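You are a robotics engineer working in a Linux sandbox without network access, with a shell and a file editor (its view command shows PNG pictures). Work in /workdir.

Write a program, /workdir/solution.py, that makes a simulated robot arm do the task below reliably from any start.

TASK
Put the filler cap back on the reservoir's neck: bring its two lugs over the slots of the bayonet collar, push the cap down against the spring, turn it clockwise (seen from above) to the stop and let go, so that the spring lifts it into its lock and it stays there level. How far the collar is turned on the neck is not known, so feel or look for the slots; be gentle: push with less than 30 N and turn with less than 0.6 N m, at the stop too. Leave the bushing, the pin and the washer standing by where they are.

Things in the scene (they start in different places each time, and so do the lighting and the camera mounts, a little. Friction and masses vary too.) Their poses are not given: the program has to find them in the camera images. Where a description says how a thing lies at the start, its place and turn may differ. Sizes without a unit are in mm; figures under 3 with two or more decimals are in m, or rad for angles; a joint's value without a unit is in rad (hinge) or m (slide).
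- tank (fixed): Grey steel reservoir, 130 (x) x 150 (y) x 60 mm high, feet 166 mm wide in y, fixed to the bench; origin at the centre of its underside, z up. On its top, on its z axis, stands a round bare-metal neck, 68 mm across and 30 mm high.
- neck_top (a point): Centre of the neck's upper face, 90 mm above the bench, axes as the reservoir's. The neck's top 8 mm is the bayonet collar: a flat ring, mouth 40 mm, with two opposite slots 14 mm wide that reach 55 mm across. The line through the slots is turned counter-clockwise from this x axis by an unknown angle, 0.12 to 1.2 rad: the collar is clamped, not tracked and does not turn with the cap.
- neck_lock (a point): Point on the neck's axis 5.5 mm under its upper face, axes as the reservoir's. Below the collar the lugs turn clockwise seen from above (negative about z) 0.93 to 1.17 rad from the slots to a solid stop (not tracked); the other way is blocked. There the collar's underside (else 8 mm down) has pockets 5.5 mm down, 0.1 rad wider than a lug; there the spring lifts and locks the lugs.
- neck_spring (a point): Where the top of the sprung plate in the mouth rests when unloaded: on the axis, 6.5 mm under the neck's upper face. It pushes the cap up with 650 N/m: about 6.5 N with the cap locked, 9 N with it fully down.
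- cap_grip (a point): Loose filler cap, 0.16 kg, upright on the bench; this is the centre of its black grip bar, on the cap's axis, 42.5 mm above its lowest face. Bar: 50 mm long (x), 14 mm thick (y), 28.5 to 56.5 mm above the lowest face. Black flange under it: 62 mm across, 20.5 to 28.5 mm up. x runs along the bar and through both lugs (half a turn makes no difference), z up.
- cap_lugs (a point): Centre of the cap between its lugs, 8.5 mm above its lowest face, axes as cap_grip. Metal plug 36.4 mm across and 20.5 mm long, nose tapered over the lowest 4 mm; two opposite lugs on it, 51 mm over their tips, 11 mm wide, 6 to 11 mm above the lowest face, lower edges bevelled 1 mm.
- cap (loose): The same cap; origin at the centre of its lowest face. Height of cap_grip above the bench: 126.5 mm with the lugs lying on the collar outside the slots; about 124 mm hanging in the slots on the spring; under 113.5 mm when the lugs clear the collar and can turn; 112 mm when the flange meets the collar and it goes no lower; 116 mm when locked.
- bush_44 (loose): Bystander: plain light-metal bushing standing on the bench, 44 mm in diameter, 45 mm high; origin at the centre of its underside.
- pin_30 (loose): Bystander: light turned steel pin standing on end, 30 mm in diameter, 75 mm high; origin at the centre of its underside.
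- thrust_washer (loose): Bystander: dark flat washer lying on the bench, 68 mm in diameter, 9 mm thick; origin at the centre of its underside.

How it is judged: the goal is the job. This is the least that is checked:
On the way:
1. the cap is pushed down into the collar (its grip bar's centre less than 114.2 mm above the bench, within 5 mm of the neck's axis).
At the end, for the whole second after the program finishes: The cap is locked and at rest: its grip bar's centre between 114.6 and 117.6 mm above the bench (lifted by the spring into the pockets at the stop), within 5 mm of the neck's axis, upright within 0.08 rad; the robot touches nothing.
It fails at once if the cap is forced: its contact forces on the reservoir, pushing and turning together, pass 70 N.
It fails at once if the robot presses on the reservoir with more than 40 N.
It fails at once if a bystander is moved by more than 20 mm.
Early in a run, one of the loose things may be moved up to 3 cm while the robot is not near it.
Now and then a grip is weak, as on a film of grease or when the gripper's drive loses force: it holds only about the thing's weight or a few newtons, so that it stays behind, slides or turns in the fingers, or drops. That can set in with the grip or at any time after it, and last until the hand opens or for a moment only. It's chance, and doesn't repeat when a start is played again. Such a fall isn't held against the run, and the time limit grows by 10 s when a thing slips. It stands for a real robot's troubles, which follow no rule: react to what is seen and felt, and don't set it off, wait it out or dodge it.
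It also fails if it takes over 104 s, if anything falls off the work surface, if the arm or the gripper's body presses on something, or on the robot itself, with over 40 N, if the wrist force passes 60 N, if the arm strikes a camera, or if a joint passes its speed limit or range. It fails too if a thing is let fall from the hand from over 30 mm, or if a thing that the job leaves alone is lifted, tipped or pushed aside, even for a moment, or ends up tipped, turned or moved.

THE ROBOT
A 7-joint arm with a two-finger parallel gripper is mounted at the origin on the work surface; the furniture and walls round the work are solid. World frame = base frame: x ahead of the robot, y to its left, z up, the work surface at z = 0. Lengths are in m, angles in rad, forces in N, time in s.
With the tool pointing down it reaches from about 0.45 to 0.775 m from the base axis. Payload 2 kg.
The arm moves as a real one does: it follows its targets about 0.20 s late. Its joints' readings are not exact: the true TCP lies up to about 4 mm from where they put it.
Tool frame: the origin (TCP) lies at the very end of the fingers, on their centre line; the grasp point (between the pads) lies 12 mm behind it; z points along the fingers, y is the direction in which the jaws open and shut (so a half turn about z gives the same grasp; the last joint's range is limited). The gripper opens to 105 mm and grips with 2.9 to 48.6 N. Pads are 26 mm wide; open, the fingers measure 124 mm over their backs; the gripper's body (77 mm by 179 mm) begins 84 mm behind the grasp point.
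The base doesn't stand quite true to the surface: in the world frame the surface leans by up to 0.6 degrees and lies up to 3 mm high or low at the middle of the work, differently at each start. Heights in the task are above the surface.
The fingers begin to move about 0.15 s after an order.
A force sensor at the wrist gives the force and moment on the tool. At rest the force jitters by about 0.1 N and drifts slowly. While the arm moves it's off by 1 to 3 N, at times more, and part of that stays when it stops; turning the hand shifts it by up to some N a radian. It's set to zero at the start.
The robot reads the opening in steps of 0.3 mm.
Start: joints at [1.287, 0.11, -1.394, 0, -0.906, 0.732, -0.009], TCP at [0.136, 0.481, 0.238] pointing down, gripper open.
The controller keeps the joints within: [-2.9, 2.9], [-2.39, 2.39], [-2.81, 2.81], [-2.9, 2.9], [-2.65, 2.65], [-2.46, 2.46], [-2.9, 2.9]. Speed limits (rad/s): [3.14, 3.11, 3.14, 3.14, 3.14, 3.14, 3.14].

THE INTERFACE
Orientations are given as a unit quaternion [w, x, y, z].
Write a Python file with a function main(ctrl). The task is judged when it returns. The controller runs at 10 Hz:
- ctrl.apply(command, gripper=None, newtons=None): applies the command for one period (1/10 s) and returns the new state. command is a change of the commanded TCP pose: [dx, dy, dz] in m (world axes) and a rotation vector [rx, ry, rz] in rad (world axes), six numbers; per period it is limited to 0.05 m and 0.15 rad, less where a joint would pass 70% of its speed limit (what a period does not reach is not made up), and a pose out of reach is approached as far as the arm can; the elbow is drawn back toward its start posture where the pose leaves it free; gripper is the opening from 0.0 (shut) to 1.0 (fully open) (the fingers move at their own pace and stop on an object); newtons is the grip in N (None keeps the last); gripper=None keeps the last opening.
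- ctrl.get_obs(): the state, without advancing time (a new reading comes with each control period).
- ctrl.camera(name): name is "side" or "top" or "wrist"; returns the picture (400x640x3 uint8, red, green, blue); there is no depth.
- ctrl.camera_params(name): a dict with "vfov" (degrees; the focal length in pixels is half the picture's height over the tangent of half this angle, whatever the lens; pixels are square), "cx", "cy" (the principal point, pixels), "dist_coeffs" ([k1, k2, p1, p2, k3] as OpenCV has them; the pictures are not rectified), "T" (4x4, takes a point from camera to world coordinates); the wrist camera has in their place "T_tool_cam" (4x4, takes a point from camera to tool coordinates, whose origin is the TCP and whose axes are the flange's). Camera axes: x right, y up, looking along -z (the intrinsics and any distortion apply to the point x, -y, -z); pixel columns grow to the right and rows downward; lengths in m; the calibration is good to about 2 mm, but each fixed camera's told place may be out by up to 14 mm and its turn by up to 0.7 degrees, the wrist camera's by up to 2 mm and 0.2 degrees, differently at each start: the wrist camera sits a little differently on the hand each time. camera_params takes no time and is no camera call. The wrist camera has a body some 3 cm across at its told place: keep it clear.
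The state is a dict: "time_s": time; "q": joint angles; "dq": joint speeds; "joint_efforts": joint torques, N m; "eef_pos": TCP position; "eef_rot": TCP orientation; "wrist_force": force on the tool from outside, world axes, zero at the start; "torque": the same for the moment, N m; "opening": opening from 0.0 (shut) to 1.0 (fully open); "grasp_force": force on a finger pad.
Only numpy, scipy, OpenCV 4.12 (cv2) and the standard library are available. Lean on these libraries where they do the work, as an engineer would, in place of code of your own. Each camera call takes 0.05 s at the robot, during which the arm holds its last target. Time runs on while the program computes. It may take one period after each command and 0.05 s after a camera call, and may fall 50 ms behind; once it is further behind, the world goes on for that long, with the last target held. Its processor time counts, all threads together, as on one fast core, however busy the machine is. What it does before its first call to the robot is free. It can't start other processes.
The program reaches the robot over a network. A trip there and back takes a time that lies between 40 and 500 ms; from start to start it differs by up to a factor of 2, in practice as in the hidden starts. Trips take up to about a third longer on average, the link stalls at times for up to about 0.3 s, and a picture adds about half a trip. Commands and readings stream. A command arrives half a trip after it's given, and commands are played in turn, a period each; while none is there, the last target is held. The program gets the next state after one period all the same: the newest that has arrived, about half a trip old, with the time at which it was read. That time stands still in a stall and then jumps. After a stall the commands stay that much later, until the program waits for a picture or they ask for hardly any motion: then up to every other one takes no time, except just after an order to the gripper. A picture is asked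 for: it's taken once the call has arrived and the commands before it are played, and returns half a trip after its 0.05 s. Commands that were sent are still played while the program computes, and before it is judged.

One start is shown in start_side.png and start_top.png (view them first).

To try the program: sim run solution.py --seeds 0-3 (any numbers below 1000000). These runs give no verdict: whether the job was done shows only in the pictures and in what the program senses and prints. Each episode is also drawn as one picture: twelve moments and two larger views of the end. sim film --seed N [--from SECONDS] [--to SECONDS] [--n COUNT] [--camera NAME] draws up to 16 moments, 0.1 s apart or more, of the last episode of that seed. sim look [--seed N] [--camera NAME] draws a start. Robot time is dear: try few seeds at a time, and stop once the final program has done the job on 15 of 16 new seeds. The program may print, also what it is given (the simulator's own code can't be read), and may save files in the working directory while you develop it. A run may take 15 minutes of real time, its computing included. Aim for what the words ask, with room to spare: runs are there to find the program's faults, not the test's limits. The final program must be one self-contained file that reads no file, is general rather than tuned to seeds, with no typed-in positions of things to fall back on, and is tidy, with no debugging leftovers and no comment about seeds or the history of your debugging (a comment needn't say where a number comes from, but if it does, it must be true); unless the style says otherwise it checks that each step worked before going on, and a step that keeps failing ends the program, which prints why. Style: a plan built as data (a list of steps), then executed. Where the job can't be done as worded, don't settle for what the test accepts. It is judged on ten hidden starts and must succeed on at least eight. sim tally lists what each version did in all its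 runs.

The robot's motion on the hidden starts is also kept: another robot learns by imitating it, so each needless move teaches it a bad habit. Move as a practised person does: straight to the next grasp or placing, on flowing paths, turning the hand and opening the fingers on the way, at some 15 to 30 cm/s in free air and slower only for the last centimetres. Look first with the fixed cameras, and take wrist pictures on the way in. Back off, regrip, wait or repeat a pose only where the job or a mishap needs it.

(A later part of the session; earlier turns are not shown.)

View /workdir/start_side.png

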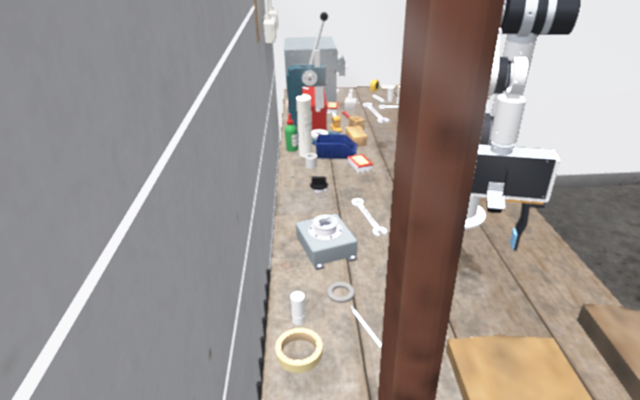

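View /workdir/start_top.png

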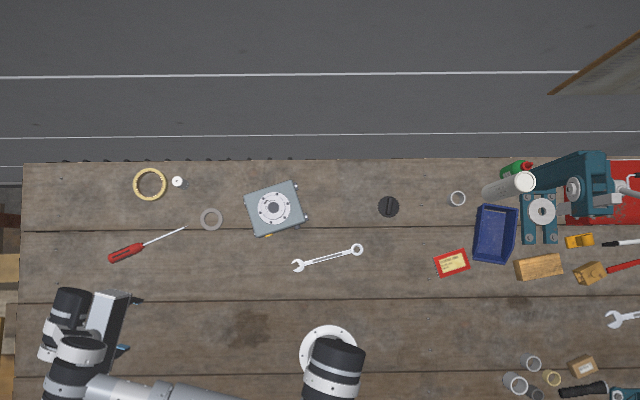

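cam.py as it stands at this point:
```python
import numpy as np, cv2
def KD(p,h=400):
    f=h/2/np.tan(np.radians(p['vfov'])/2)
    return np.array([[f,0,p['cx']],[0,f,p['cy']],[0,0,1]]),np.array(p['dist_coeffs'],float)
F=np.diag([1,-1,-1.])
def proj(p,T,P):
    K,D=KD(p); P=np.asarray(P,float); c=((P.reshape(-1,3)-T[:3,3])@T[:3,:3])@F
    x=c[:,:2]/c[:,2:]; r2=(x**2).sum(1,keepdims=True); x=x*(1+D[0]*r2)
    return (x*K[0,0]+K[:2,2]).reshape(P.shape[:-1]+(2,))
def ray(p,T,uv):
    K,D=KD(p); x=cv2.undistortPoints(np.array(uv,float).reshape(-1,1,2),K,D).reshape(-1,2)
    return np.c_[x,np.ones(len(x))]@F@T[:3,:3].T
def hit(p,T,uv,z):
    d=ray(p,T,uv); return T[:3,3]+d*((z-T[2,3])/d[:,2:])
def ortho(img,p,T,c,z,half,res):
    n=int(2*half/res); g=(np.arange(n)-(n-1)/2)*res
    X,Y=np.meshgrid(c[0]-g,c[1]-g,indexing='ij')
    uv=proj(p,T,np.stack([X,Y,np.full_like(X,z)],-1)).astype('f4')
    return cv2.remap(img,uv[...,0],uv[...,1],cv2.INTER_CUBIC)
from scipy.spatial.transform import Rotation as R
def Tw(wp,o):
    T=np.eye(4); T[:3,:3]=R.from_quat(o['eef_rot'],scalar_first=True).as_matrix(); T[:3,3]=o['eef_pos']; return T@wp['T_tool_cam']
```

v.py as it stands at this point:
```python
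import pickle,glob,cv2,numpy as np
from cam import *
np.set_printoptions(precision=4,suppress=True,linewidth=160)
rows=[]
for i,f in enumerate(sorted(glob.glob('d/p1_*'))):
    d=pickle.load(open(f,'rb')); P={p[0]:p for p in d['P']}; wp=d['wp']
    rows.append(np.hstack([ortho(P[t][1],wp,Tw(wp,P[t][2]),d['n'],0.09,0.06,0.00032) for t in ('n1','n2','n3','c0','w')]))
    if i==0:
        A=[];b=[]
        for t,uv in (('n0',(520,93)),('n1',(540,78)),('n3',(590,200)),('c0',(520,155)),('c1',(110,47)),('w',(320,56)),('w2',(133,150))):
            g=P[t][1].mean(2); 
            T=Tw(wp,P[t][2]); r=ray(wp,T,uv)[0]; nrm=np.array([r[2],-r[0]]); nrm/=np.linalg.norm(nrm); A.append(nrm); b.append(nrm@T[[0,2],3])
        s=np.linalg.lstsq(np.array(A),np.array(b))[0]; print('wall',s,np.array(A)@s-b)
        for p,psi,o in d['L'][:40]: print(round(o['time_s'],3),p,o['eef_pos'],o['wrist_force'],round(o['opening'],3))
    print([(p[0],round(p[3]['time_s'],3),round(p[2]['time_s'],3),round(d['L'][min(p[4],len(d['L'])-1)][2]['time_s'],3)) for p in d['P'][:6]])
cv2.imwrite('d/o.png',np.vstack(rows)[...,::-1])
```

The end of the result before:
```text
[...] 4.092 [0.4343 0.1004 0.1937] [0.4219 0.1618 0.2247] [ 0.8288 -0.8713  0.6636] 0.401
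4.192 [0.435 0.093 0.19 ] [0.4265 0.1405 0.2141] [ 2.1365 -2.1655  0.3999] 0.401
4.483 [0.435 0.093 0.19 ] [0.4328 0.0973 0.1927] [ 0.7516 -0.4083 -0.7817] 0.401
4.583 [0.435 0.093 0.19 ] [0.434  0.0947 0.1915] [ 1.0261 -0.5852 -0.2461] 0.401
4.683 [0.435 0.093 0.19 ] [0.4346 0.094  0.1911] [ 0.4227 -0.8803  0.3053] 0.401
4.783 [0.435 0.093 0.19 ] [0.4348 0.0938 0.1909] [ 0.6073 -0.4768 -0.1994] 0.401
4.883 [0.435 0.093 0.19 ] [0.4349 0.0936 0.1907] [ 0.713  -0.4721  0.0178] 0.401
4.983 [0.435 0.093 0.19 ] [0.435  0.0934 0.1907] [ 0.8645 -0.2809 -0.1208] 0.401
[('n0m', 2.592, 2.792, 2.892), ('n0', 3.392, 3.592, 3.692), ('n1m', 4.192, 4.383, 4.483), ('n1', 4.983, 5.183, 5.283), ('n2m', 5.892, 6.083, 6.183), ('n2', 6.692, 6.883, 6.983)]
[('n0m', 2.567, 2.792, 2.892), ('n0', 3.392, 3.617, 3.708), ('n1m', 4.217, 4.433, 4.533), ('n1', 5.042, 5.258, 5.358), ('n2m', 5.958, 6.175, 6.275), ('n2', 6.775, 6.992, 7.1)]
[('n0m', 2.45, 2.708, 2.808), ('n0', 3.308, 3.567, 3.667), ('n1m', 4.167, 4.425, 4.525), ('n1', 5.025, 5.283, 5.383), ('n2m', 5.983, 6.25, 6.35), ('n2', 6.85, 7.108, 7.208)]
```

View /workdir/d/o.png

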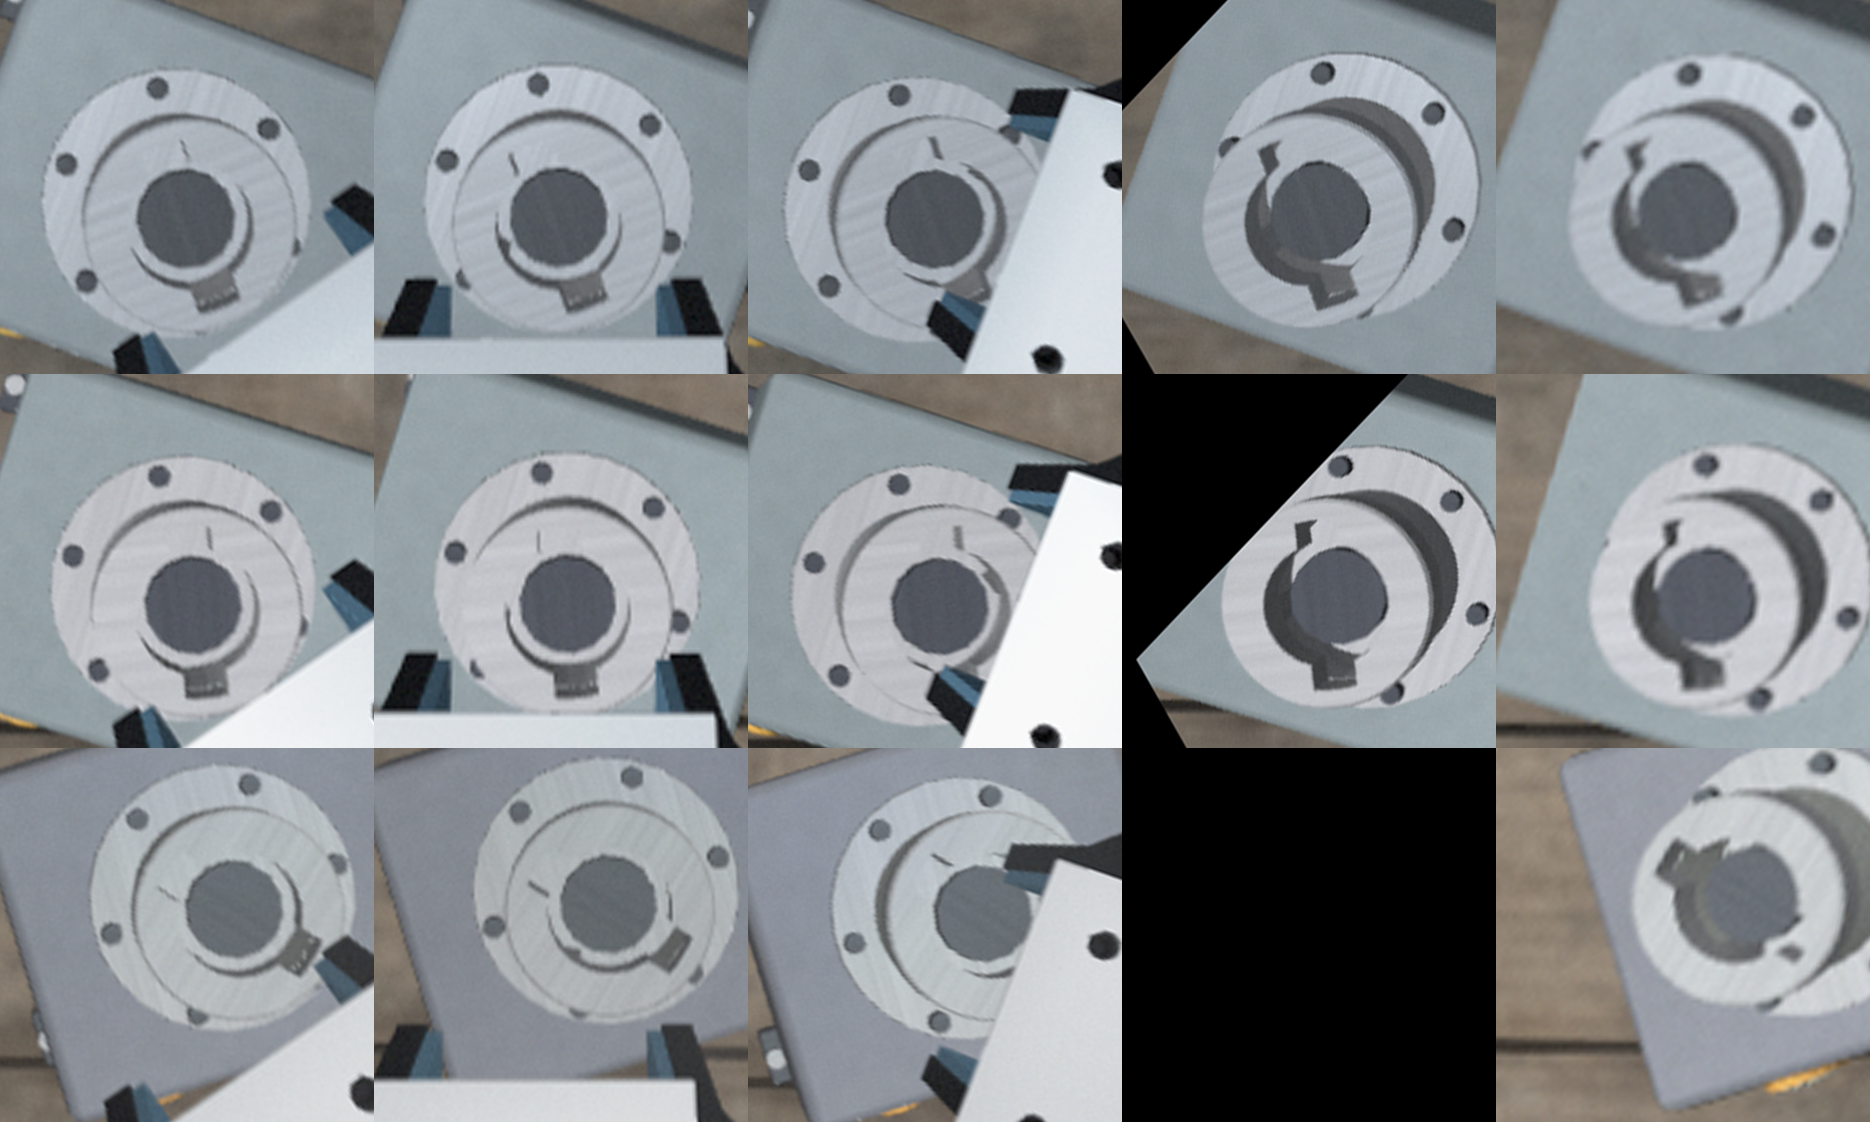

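```bash
cd /workdir; cat > v.py <<'E'
import pickle,glob,cv2,numpy as np
from cam import *
rows=[]
for i,f in enumerate(sorted(glob.glob('d/p1_*'))):
    d=pickle.load(open(f,'rb')); P={p[0]:p for p in d['P']}; wp=d['wp']
    r=np.hstack([ortho(P[t][1],wp,Tw(wp,P[t][2]),d['k'],0.0285,0.06,0.00032) for t in ('n1','n2','c0','c1','w')])
    rows.append((255*(r/255.)**0.55).clip(0,255).astype('u1'))
cv2.imwrite('d/o.png',np.vstack(rows)[...,::-1])
d=pickle.load(open(sorted(glob.glob('d/p1_*'))[0],'rb')); P={p[0]:p for p in d['P']}
cv2.imwrite('d/o2.png',np.hstack([ortho(P[t][1],wp,Tw(wp,P[t][2]),d['n']+[-0.009,0],0.09,0.055,0.00012) for t in ('n2','c0')])[...,::-1])
E
python v.py
```

View /workdir/d/o.png

View /workdir/d/o2.png

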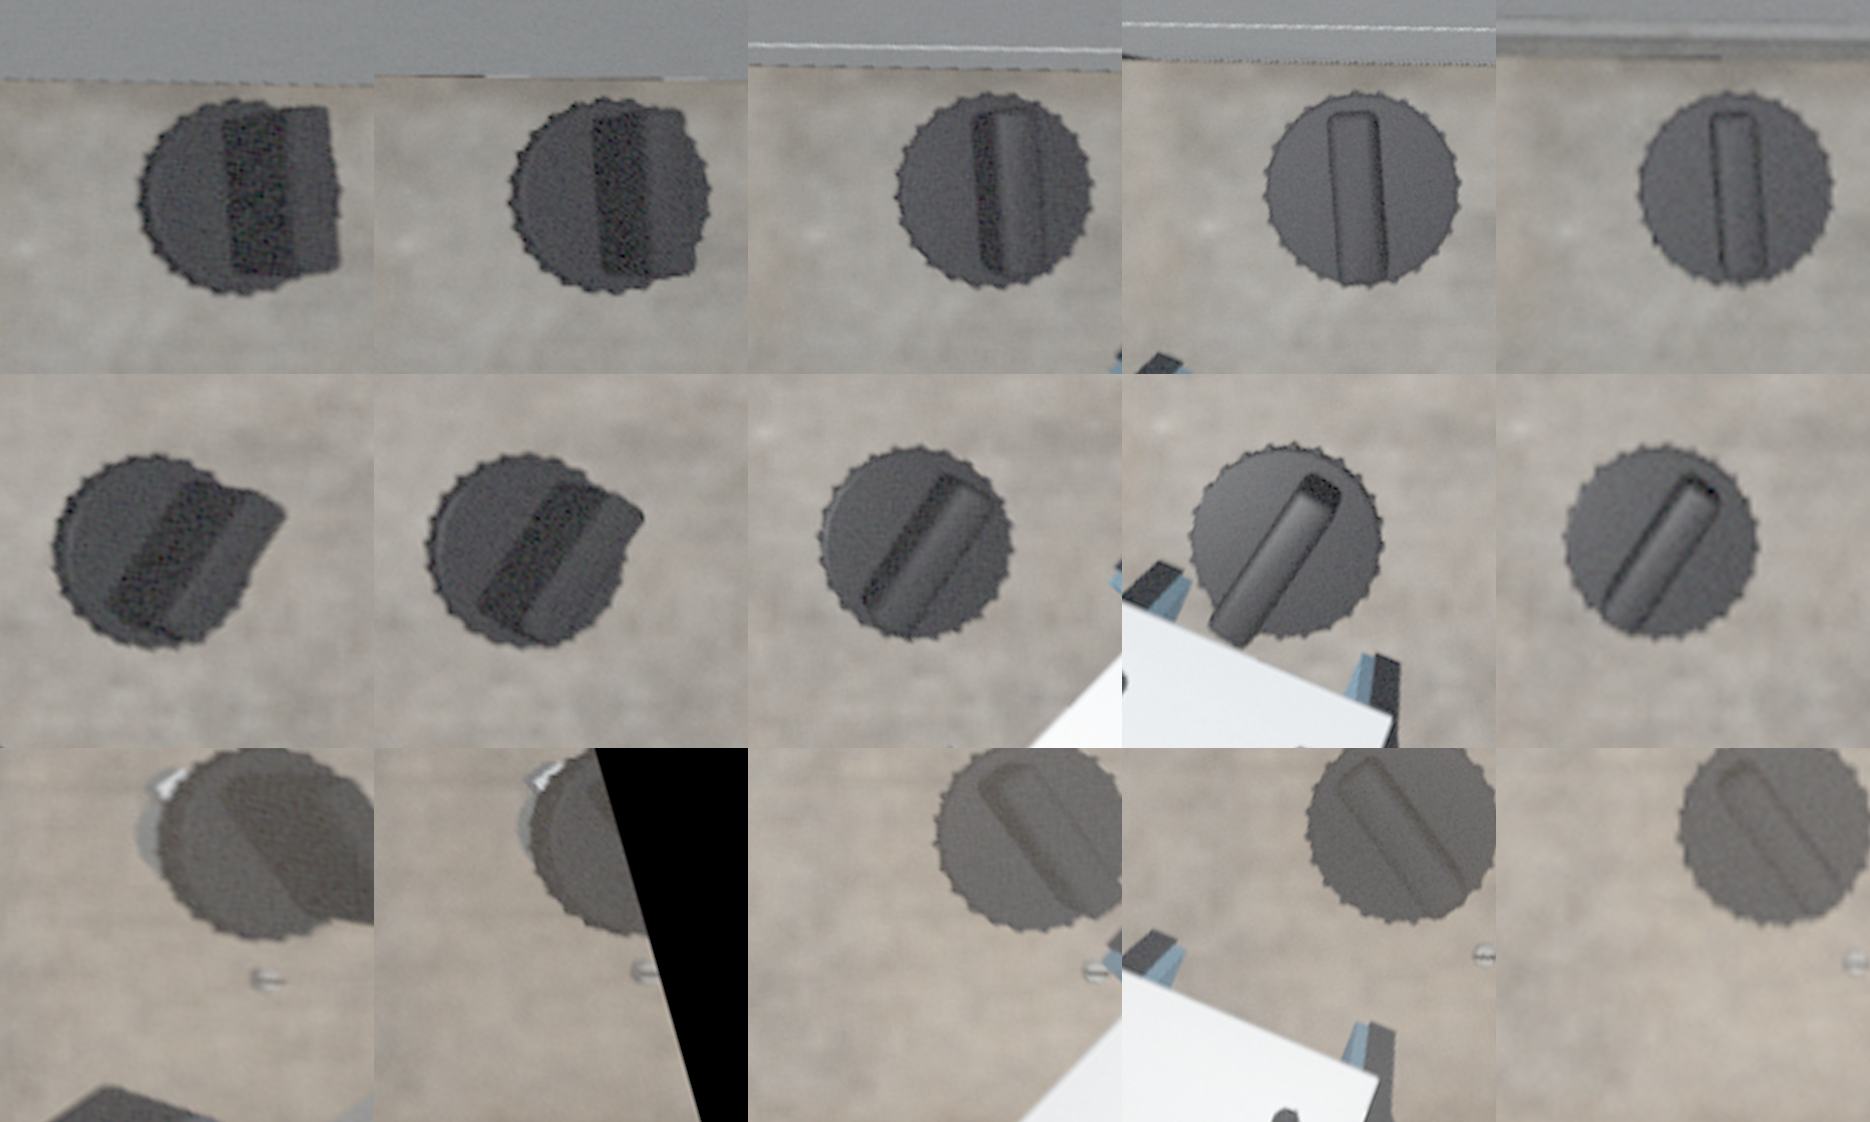

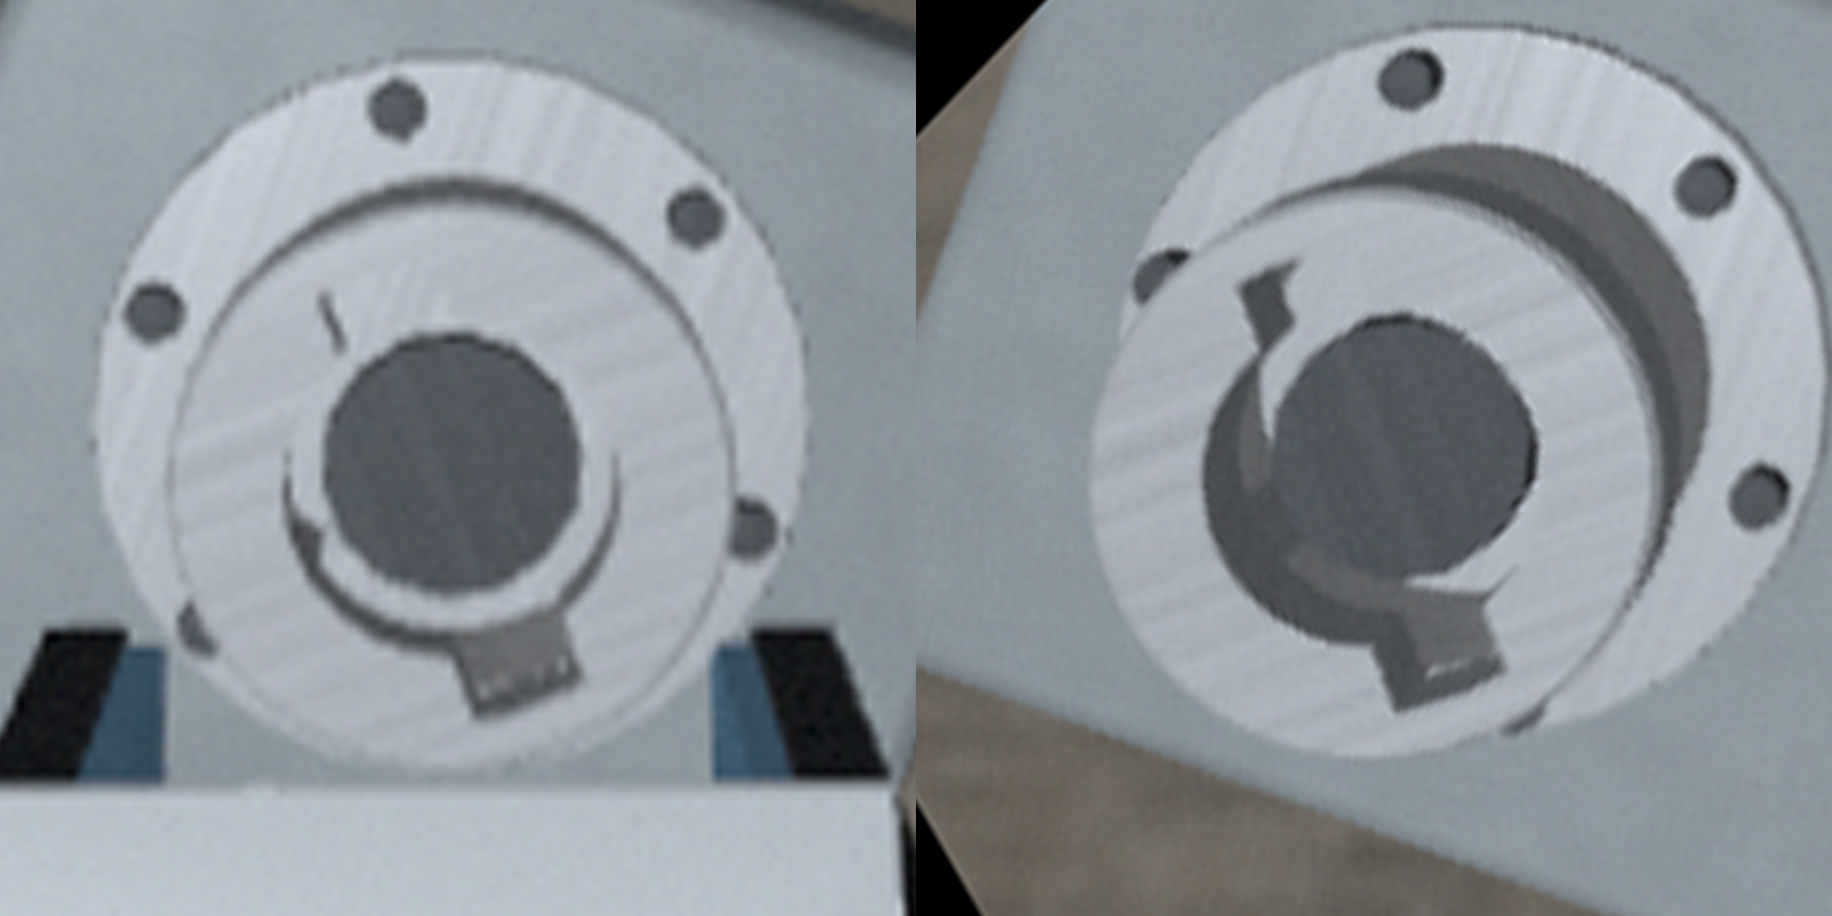

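```bash
cd /workdir; cat > vis.py <<'E'
import cv2
import numpy as np
from scipy.optimize import least_squares
from scipy.spatial.transform import Rotation

cv2.setNumThreads(1)
MM = 1e-3
UP = np.array([0.0, 0.0, 1.0])
NECK_TOP = 0.090
G=dict(plate=16.,cav=30.,floor=26.,fl=50.,flz=26.,rim=33.6,capr=30.7,inset=1.0)

def pose(position, rotation=None):
    T = np.eye(4)
    T[:3, 3] = position
    if rotation is not None:
        T[:3, :3] = rotation.as_matrix()
    return T

def about_z(angle):
    return Rotation.from_rotvec(angle * UP)

class View:
    FLIP = np.diag([1.0, -1.0, -1.0])
    def __init__(self, image, params, T, free=None):
        self.image = image.astype(np.float32)
        self.grey = self.image.mean(axis=2)
        self.focal = image.shape[0] / 2 / np.tan(np.radians(params["vfov"]) / 2)
        self.K = np.array([[self.focal, 0, params["cx"]], [0, self.focal, params["cy"]], [0, 0, 1]])
        self.dist = np.asarray(params["dist_coeffs"], float)
        self.axes, self.eye = T[:3, :3] @ self.FLIP, T[:3, 3]
        self.free = np.ones(image.shape[:2], bool) if free is None else free

    def project(self, points):
        local = (np.reshape(points, (-1, 3)) - self.eye) @ self.axes
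        return cv2.projectPoints(local, np.zeros(3), np.zeros(3), self.K, self.dist)[0].reshape(-1, 2)

    def rays(self, pixels):
        xy = cv2.undistortPoints(np.asarray(pixels, float).reshape(-1, 1, 2), self.K, self.dist).reshape(-1, 2)
        return np.c_[xy, np.ones(len(xy))] @ self.axes.T

    def pixel_size(self, point):
        return (point - self.eye) @ self.axes[:, 2] / self.focal

    def plan_view(self, centre, half, cell):
        n = int(half / cell)
        corners = np.array([[0, 0], [2 * n, 0], [2 * n, 2 * n], [0, 2 * n]], np.float32)
        local = (centre + np.c_[(corners - n) * cell, np.zeros(4)] - self.eye) @ self.axes
        H = cv2.getPerspectiveTransform(corners, (local[:, :2] / local[:, 2:]).astype(np.float32))
        size = (2 * n + 1, 2 * n + 1)
        u, v = cv2.initUndistortRectifyMap(self.K, self.dist, np.linalg.inv(H), np.eye(3), size, cv2.CV_32FC1)
        seen = cv2.remap(self.free.astype(np.uint8), u, v, cv2.INTER_NEAREST) > 0
        grid = (np.arange(2 * n + 1) - n) * cell
        return cv2.remap(self.image, u, v, cv2.INTER_LINEAR, borderMode=cv2.BORDER_REPLICATE), seen, np.meshgrid(centre[0] + grid, centre[1] + grid)

class Patch:
    def __init__(self, view, centre, radius):
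        self.eye = view.eye
        self.blur = view.pixel_size(centre) / MM
        u, v = view.project(centre)[0]
        reach = 1.5 * radius / view.pixel_size(centre)
        h, w = view.free.shape
        self.box = np.s_[int(np.clip(v - reach, 0, h - 1)):int(np.clip(v + reach, 1, h)), int(np.clip(u - reach, 0, w - 1)):int(np.clip(u + reach, 1, w))]
        rows, cols = np.mgrid[self.box]
        rays = view.rays(np.c_[cols.ravel(), rows.ravel()])
        rays /= np.linalg.norm(rays, axis=1, keepdims=True)
        near = np.linalg.norm(np.cross(rays, centre - view.eye), axis=1) < radius
        self.mask = near.reshape(rows.shape) & view.free[self.box]
        self.rays = rays[self.mask.ravel()].astype(np.float32)
        self.grey = view.grey[self.box][self.mask]

    def sight_lines(self, T):
        eye = (T[:3, :3].T @ (self.eye - T[:3, 3]) / MM).astype(np.float32)
        d = T[:3, :3].T.astype(np.float32) @ self.rays.T
        slope = d[:2] / np.where(np.abs(d[2]) < 1e-3, 1e-3, d[2])
        return eye[:2, None] - eye[2] * slope, slope, eye

    def inside(self, distance):
        return 0.5 - 0.5 * np.tanh(distance * np.float32(1.3 / self.blur))

def norm(p):
    return np.sqrt(p[0] * p[0] + p[1] * p[1])

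def off_cylinder(p, s, z0, z1, radius):
    z = np.clip(-(p[0] * s[0] + p[1] * s[1]) / (s[0] * s[0] + s[1] * s[1] + 1e-9), z0, z1)
    return norm(p + z * s) - radius

def off_rectangle(p, x, y):
    return np.maximum(np.abs(p[0]) - x, np.abs(p[1]) - y)

def off_box(p, s, z0, z1, x, y):
    mid, sweep = p + (z0 + z1) / 2 * s, np.abs(s) * (z1 - z0) / 2
    across = (np.abs(mid[0] * s[1] - mid[1] * s[0]) - x * np.abs(s[1]) - y * np.abs(s[0])) / (norm(s) + 1e-9)
    return np.maximum(off_rectangle(mid, x + sweep[0], y + sweep[1]), across)

def neck_layers(patch, T):
    p, s, _ = patch.sight_lines(T)
    r = norm(p)
    def opening(q):
        return np.minimum(norm(q) - 20, off_rectangle(q, 27.5, 7))
    mouth = patch.inside(opening(p))
    plate = mouth * patch.inside(norm(p - 6.5 * s) - G['plate'])
    floor = patch.inside(np.maximum(opening(p - 8 * s), norm(p - G['floor'] * s) - G['cav']))
    deep = patch.inside(opening(p - 8 * s))
    wall = (mouth - plate) * (1 - deep)
    wall2 = (mouth - plate) * (deep - floor)
    top = patch.inside(r - G['rim'])
    side = patch.inside(off_cylinder(p, s, -G['flz'], 0, 34))
    tank = (1 - side) * patch.inside(G['fl'] - norm(p - G['flz'] * s))
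    side = side - top
    return np.array([np.ones_like(r), plate, wall, wall2, side, side * p[0] / 34, side * p[1] / 34, tank, 1 - top])

def cap_layers(patch, T):
    p, s, eye = patch.sight_lines(T)
    bar = patch.inside(off_box(p, s, 28.5, 56.0, 25, 7))
    bar_top = patch.inside(off_rectangle(p + 56.0 * s, 25 - G['inset'], 7 - G['inset']))
    flange = patch.inside(off_cylinder(p, s, 20.5, 28.5, G['capr']))
    flange_top = patch.inside(norm(p + 28.5 * s) - G['capr']+.5)
    body = np.maximum(bar, flange)
    return np.array([body, bar - bar_top, bar_top, (flange - flange_top) * (1 - bar), body * p[0] / 31, body * p[1] / 31])

def misfit(layers, grey, weight):
    A = layers * weight
    b = grey * weight
    shades = np.linalg.solve((A @ A.T).astype(float) + 0.3 * np.eye(len(A)), A @ b)
    return b - shades.astype(np.float32) @ A, shades

def refine(residual, x0, spread, x=None, rounds=8):
    """x in mm / centirad"""
    def both(x):
        return np.r_[residual(x), (x - x0) / spread]
    def jac(x):
        r=both(x)
        return np.array([(both(x + 0.1 * e) - r) / 0.1 for e in np.eye(len(x))]).T
    return least_squares(both, x0 if x is None else x, jac, method='lm', max_nfev=rounds, ftol=1e-3).x

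def fit_neck(view, centre, angle=None, zs=4.0):
    patch = Patch(view, centre - 0.01 * UP, 0.056)
    def place(x):
        return pose(x[:3] * MM, about_z(x[3] / 100))
    weight = np.ones_like(patch.grey)
    def residual(x):
        return misfit(neck_layers(patch, place(x)), patch.grey, weight)[0] / 30
    x0 = np.r_[centre / MM, 0]
    x = x0.copy()
    for k in range(3):
        if k < 2:
            angles = np.arange(0, 314, 10) if k == 0 else x[3] + np.arange(-20, 21, 5)
            costs = [np.sum(residual(np.r_[x[:3], a]) ** 2) for a in angles]
            x[3] = x0[3] = angles[np.argmin(costs)]
        x = refine(residual, x0, np.array([20, 20, zs, 100]), x, 4)
        weight = np.ones_like(weight)
        r = residual(x)
        weight = 1 / np.sqrt(1 + (r * 30 / 25) ** 2)
    return x, 1 - np.var(r * 30) / np.var(patch.grey), patch, r*30

def backdrop(patch, body):
    w = np.zeros(patch.mask.shape, np.float32); g = w.copy()
    w[patch.mask] = body < 0.01
    w = cv2.erode(w, np.ones((3, 3))); g[patch.mask] = patch.grey
    num = sum(cv2.GaussianBlur(g * w, (0, 0), s) * k for s, k in ((1.5, 1), (6, 0.01)))
    den = sum(cv2.GaussianBlur(w, (0, 0), s) * k for s, k in ((1.5, 1), (6, 0.01)))
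    return ((num + 1e-6 * np.sum(g * w) / (np.sum(w) + 1)) / (den + 1e-6))[patch.mask]

def fit_cap(view, centre, zs=4.0):
    patch = Patch(view, centre + 0.03 * UP, 0.046)
    def place(x):
        return pose(x[:3] * MM, about_z(x[3] / 100))
    weight = np.ones_like(patch.grey)
    def residual(x):
        L = cap_layers(patch, place(x))
        return misfit(L, patch.grey - back * (1 - L[0]), weight)[0] / 10
    x0 = np.r_[centre / MM, 0]
    x = x0.copy()
    for k in range(3):
        back = backdrop(patch, cap_layers(patch, place(x))[0])
        if k < 2:
            angles = np.arange(0, 314, 12)
            costs = [np.sum(residual(np.r_[x[:3], a]) ** 2) for a in angles]
            x[3] = x0[3] = angles[np.argmin(costs)]
        x = refine(residual, x0, np.array([20, 20, zs, 100]), x, 4)
        weight = np.ones_like(weight)
        r = residual(x)
        weight = 1 / np.sqrt(1 + (r * 10 / 8) ** 2)
    return x, 1 - np.var(r * 10) / np.var(patch.grey), patch, r*10

def ring_mean(image, inner, outer, cell):
    n = int(outer / cell) + 1
    r = cell * np.hypot(*np.mgrid[-n:n + 1, -n:n + 1])
    kernel = ((r >= inner) & (r < outer)).astype(np.float32)
    return cv2.filter2D(image, -1, kernel / kernel.sum())

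def spot_neck(view, centre, half, cell):
    image, seen, (x, y) = view.plan_view(np.r_[centre[:2], NECK_TOP - 0.0065], half + 0.06, cell)
    grey = image.mean(axis=2)
    bright = ring_mean(grey, 0.022, 0.034, cell)
    score = bright - ring_mean(grey, 0, 0.013, cell)
    score -= 0.5*ring_mean(np.abs(grey - cv2.blur(grey,(3,3))), 0, 0.012, cell)
    score -= 2 * ring_mean(np.abs(image[..., 0] - image[..., 2]), 0, 0.06, cell)
    score[~seen | (np.maximum(np.abs(x - centre[0]), np.abs(y - centre[1])) > half)] = -1e3
    k = score.argmax()
    return np.array([x.flat[k], y.flat[k], NECK_TOP]), score.flat[k]

def spot_cap(view, centre, half, cell):
    image, seen, (x, y) = view.plan_view(np.r_[centre[:2], 0.0285], half + 0.05, cell)
    light = np.log(image.max(axis=2) + 20)
    score = ring_mean(light, 0.034, 0.044, cell) - ring_mean(light, 0, 0.029, cell)
    score[~seen | (np.maximum(np.abs(x - centre[0]), np.abs(y - centre[1])) > half)] = -1e3
    k = score.argmax()
    return np.array([x.flat[k], y.flat[k], 0]), score.flat[k]
E
cat > v.py <<'E'
import pickle,glob,time
from vis import *
from cam import Tw
np.set_printoptions(precision=2,suppress=True,linewidth=160)
free=np.ones((400,640),bool); free[232:,200:430]=0; free[345:]=0
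def show(p,r):
    a=np.zeros(p.mask.shape,'f4');b=a.copy();c=a.copy(); a[p.mask]=p.grey; b[p.mask]=p.grey-r; c[p.mask]=128+3*r
    return np.vstack([cv2.resize(i,(190,190)) for i in (a,c)]).clip(0,255).astype('u1')
rows=[]
for i,f in enumerate(sorted(glob.glob('d/p1_*'))):
    d=pickle.load(open(f,'rb')); P={p[0]:p for p in d['P']}; wp=d['wp']
    top=View(d['top'],d['top_p'],d['top_p']['T']); row=[]
    n,s=spot_neck(top,[.5,0],.3,.002); k,s2=spot_cap(top,[.5,0],.3,.002)
    x,q,p,r=fit_neck(top,n,zs=1); print('top neck',n,s,x,q); row.append(show(p,r))
    x,q,p,r=fit_cap(top,k,zs=1); print('top cap',k,s2,x,q); row.append(show(p,r))
    for t in ('n1m','n1','n2m','n2','c0m','c0','wm','w'):
        v=View(P[t][1],wp,Tw(wp,P[t][2]),free); t0=time.process_time()
        n2,s=spot_neck(v,n,.03,.001)
        try: x,q,p,r=fit_neck(v,n2); print(t,'neck',n2*1e3,round(s),x,round(q,2),round(time.process_time()-t0,2))
        except Exception as e: print(e)
        if t[-1]!='m': row.append(show(p,r))
    for t in ('n2m','n2','c0m','c0','c1m','c1','wm','w'):
        v=View(P[t][1],wp,Tw(wp,P[t][2]),free); t0=time.process_time()
        n2,s=spot_cap(v,k,.04,.001); x,q,p,r=fit_cap(v,n2); print(t,'cap',n2*1e3,round(s,2),x,round(q,2),round(time.process_time()-t0,2))
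        if t[-1]!='m': row.append(show(p,r))
    rows.append(np.hstack(row))
cv2.imwrite('d/o.png',np.vstack(rows))
E
OMP_NUM_THREADS=1 python v.py
```

View /workdir/d/o.png

```text
top neck [0.43 0.1  0.09] 83.10977 [430.54  95.2   89.54  34.71] 0.6644764
top cap [ 0.53 -0.09  0.  ] 0.6965575 [535.53 -86.12  -0.15   7.88] 0.94039863
n1m neck [422.  79.  90.] 45 [420.61  75.79  73.99  28.43] 0.69 0.19
n1 neck [420.  91.  90.] 55 [420.93  91.19  84.7   33.55] 0.7 0.18
n2m neck [420.  94.  90.] 56 [420.38  94.32  83.65  29.52] 0.7 0.19
n2 neck [420.  94.  90.] 56 [420.21  93.89  83.13  36.8 ] 0.68 0.18
c0m neck [425.  84.  90.] 56 [428.4   81.39  94.36  25.  ] 0.5 0.3
c0 neck [420.  97.  90.] 56 [425.61  91.47 100.08  32.71] 0.49 0.28
wm neck [413. 103.  90.] 58 [416.06  99.32  92.13  37.1 ] 0.66 0.17
w neck [422.  99.  90.] 58 [420.75 100.35  81.74  33.04] 0.61 0.16
n2m cap [ 515. -110.    0.] 0.96 [ 516.07 -111.97   -2.46    1.44] 0.97 0.11
n2 cap [ 529. -104.    0.] 0.95 [ 530.17 -105.48   -2.29    7.91] 0.97 0.12
c0m cap [ 531. -122.    0.] 0.89 [ 531.02 -121.25    0.31    2.9 ] 0.96 0.1
c0 cap [ 531. -107.    0.] 0.84 [ 531.68 -106.29    0.44    6.15] 0.97 0.12
c1m cap [ 530. -106.    0.] 0.7 [ 531.49 -105.94   -0.71  154.32] 0.96 0.14
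c1 cap [ 530. -104.    0.] 0.7 [ 532.28 -104.02    0.05    9.  ] 0.97 0.18
wm cap [ 530. -103.    0.] 0.71 [ 532.14 -102.86    9.45    9.41] 0.98 0.11
w cap [ 531. -104.    0.] 0.7 [ 532.07 -103.87   -2.07    7.13] 0.98 0.1
top neck [0.46 0.11 0.09] 88.26083 [456.95 104.93  89.62  12.53] 0.6774759
top cap [ 0.48 -0.1   0.  ] 0.7692723 [ 478.08 -103.39   -0.11  256.67] 0.9681087
n1m neck [446.  85.  90.] 66 [442.82  79.77  64.56   0.32] 0.71 0.16
n1 neck [444.  99.  90.] 79 [443.57  98.07  79.59   8.88] 0.71 0.24
n2m neck [444. 102.  90.] 78 [442.17 101.58  76.64   3.93] 0.72 0.24
n2 neck [444. 101.  90.] 78 [442.36 100.72  76.95  13.45] 0.7 0.24
c0m neck [449.  91.  90.] 77 [452.64  85.44  99.85   9.03] 0.51 0.4
c0 neck [446. 102.  90.] 79 [450.68  95.52 100.74  10.43] 0.52 0.29
wm neck [437. 110.  90.] 80 [440.29 104.95  94.58   8.54] 0.6 0.2
w neck [447. 103.  90.] 79 [447.91 101.88  89.74   7.63] 0.51 0.23
n2m cap [466. -96.   0.] 1.08 [464.07 -98.08  -3.64 250.41] 0.98 0.15
n2 cap [480. -96.   0.] 1.07 [478.38 -98.54  -5.45 258.03] 0.98 0.19
c0m cap [ 480. -112.    0.] 1.0 [ 480.   -111.34   -0.93  253.44] 0.98 0.17
c0 cap [ 482. -100.    0.] 0.97 [482.08 -99.34  -1.85 255.38] 0.98 0.18
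c1m cap [481. -98.   0.] 0.82 [482.26 -97.33  -2.92 252.05] 0.96 0.16
c1 cap [480. -98.   0.] 0.8 [481.81 -97.08  -1.26 255.3 ] 0.96 0.16
wm cap [479. -99.   0.] 0.83 [481.16 -97.65   7.13 257.8 ] 0.97 0.14
w cap [482. -99.   0.] 0.84 [481.65 -97.94  -5.34 255.39] 0.98 0.13
top neck [0.44 0.1  0.09] 46.146954 [441.41 104.8   89.45 106.61] 0.6679328
top cap [ 0.45 -0.22  0.  ] 0.78962135 [ 447.81 -223.45   -0.38   65.57] 0.9665884
n1m neck [450.  74.  90.] 32 [448.7   67.58  72.48  94.85] 0.69 0.22
n1 neck [450.  87.  90.] 48 [449.05  85.76  80.71   8.48] 0.64 0.18
n2m neck [449.  88.  90.] 48 [448.21  88.09  80.76  93.91] 0.7 0.19
n2 neck [451.  88.  90.] 47 [449.93  89.01  80.8  101.74] 0.71 0.19
c0m neck [352.  14.  90.] -1000 [357.03   4.89 101.33  60.62] 0.17 0.23
c0 neck [352.  14.  90.] -1000 [358.02   6.93  98.37  53.59] 0.1 0.21
wm neck [444. 104.  90.] 65 [449.73  87.74 106.03 110.58] 0.57 0.17
w neck [455.  93.  90.] 65 [455.11  90.66  89.67 107.46] 0.58 0.16
n2m cap [ 450. -246.    0.] 0.6 [ 450.98 -237.82    7.04  226.3 ] 0.95 0.09
n2 cap [ 477. -242.    0.] 0.59 [ 478.65 -238.74    4.61  154.03] 0.94 0.1
c0m cap [ 476. -261.    0.] 0.69 [ 476.9  -260.49    6.4   247.39] 0.95 0.11
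c0 cap [ 479. -253.    0.] 0.73 [ 479.76 -252.14    7.32  247.85] 0.96 0.11
c1m cap [ 481. -254.    0.] 0.77 [ 480.15 -254.5    -3.75   60.  ] 0.98 0.14
c1 cap [ 482. -252.    0.] 0.78 [ 481.77 -253.09   -1.15   66.32] 0.98 0.15
wm cap [ 481. -252.    0.] 0.73 [ 483.39 -252.54   11.38   65.47] 0.98 0.09
w cap [ 481. -252.    0.] 0.73 [ 481.24 -252.65    1.16   69.55] 0.98 0.08
```

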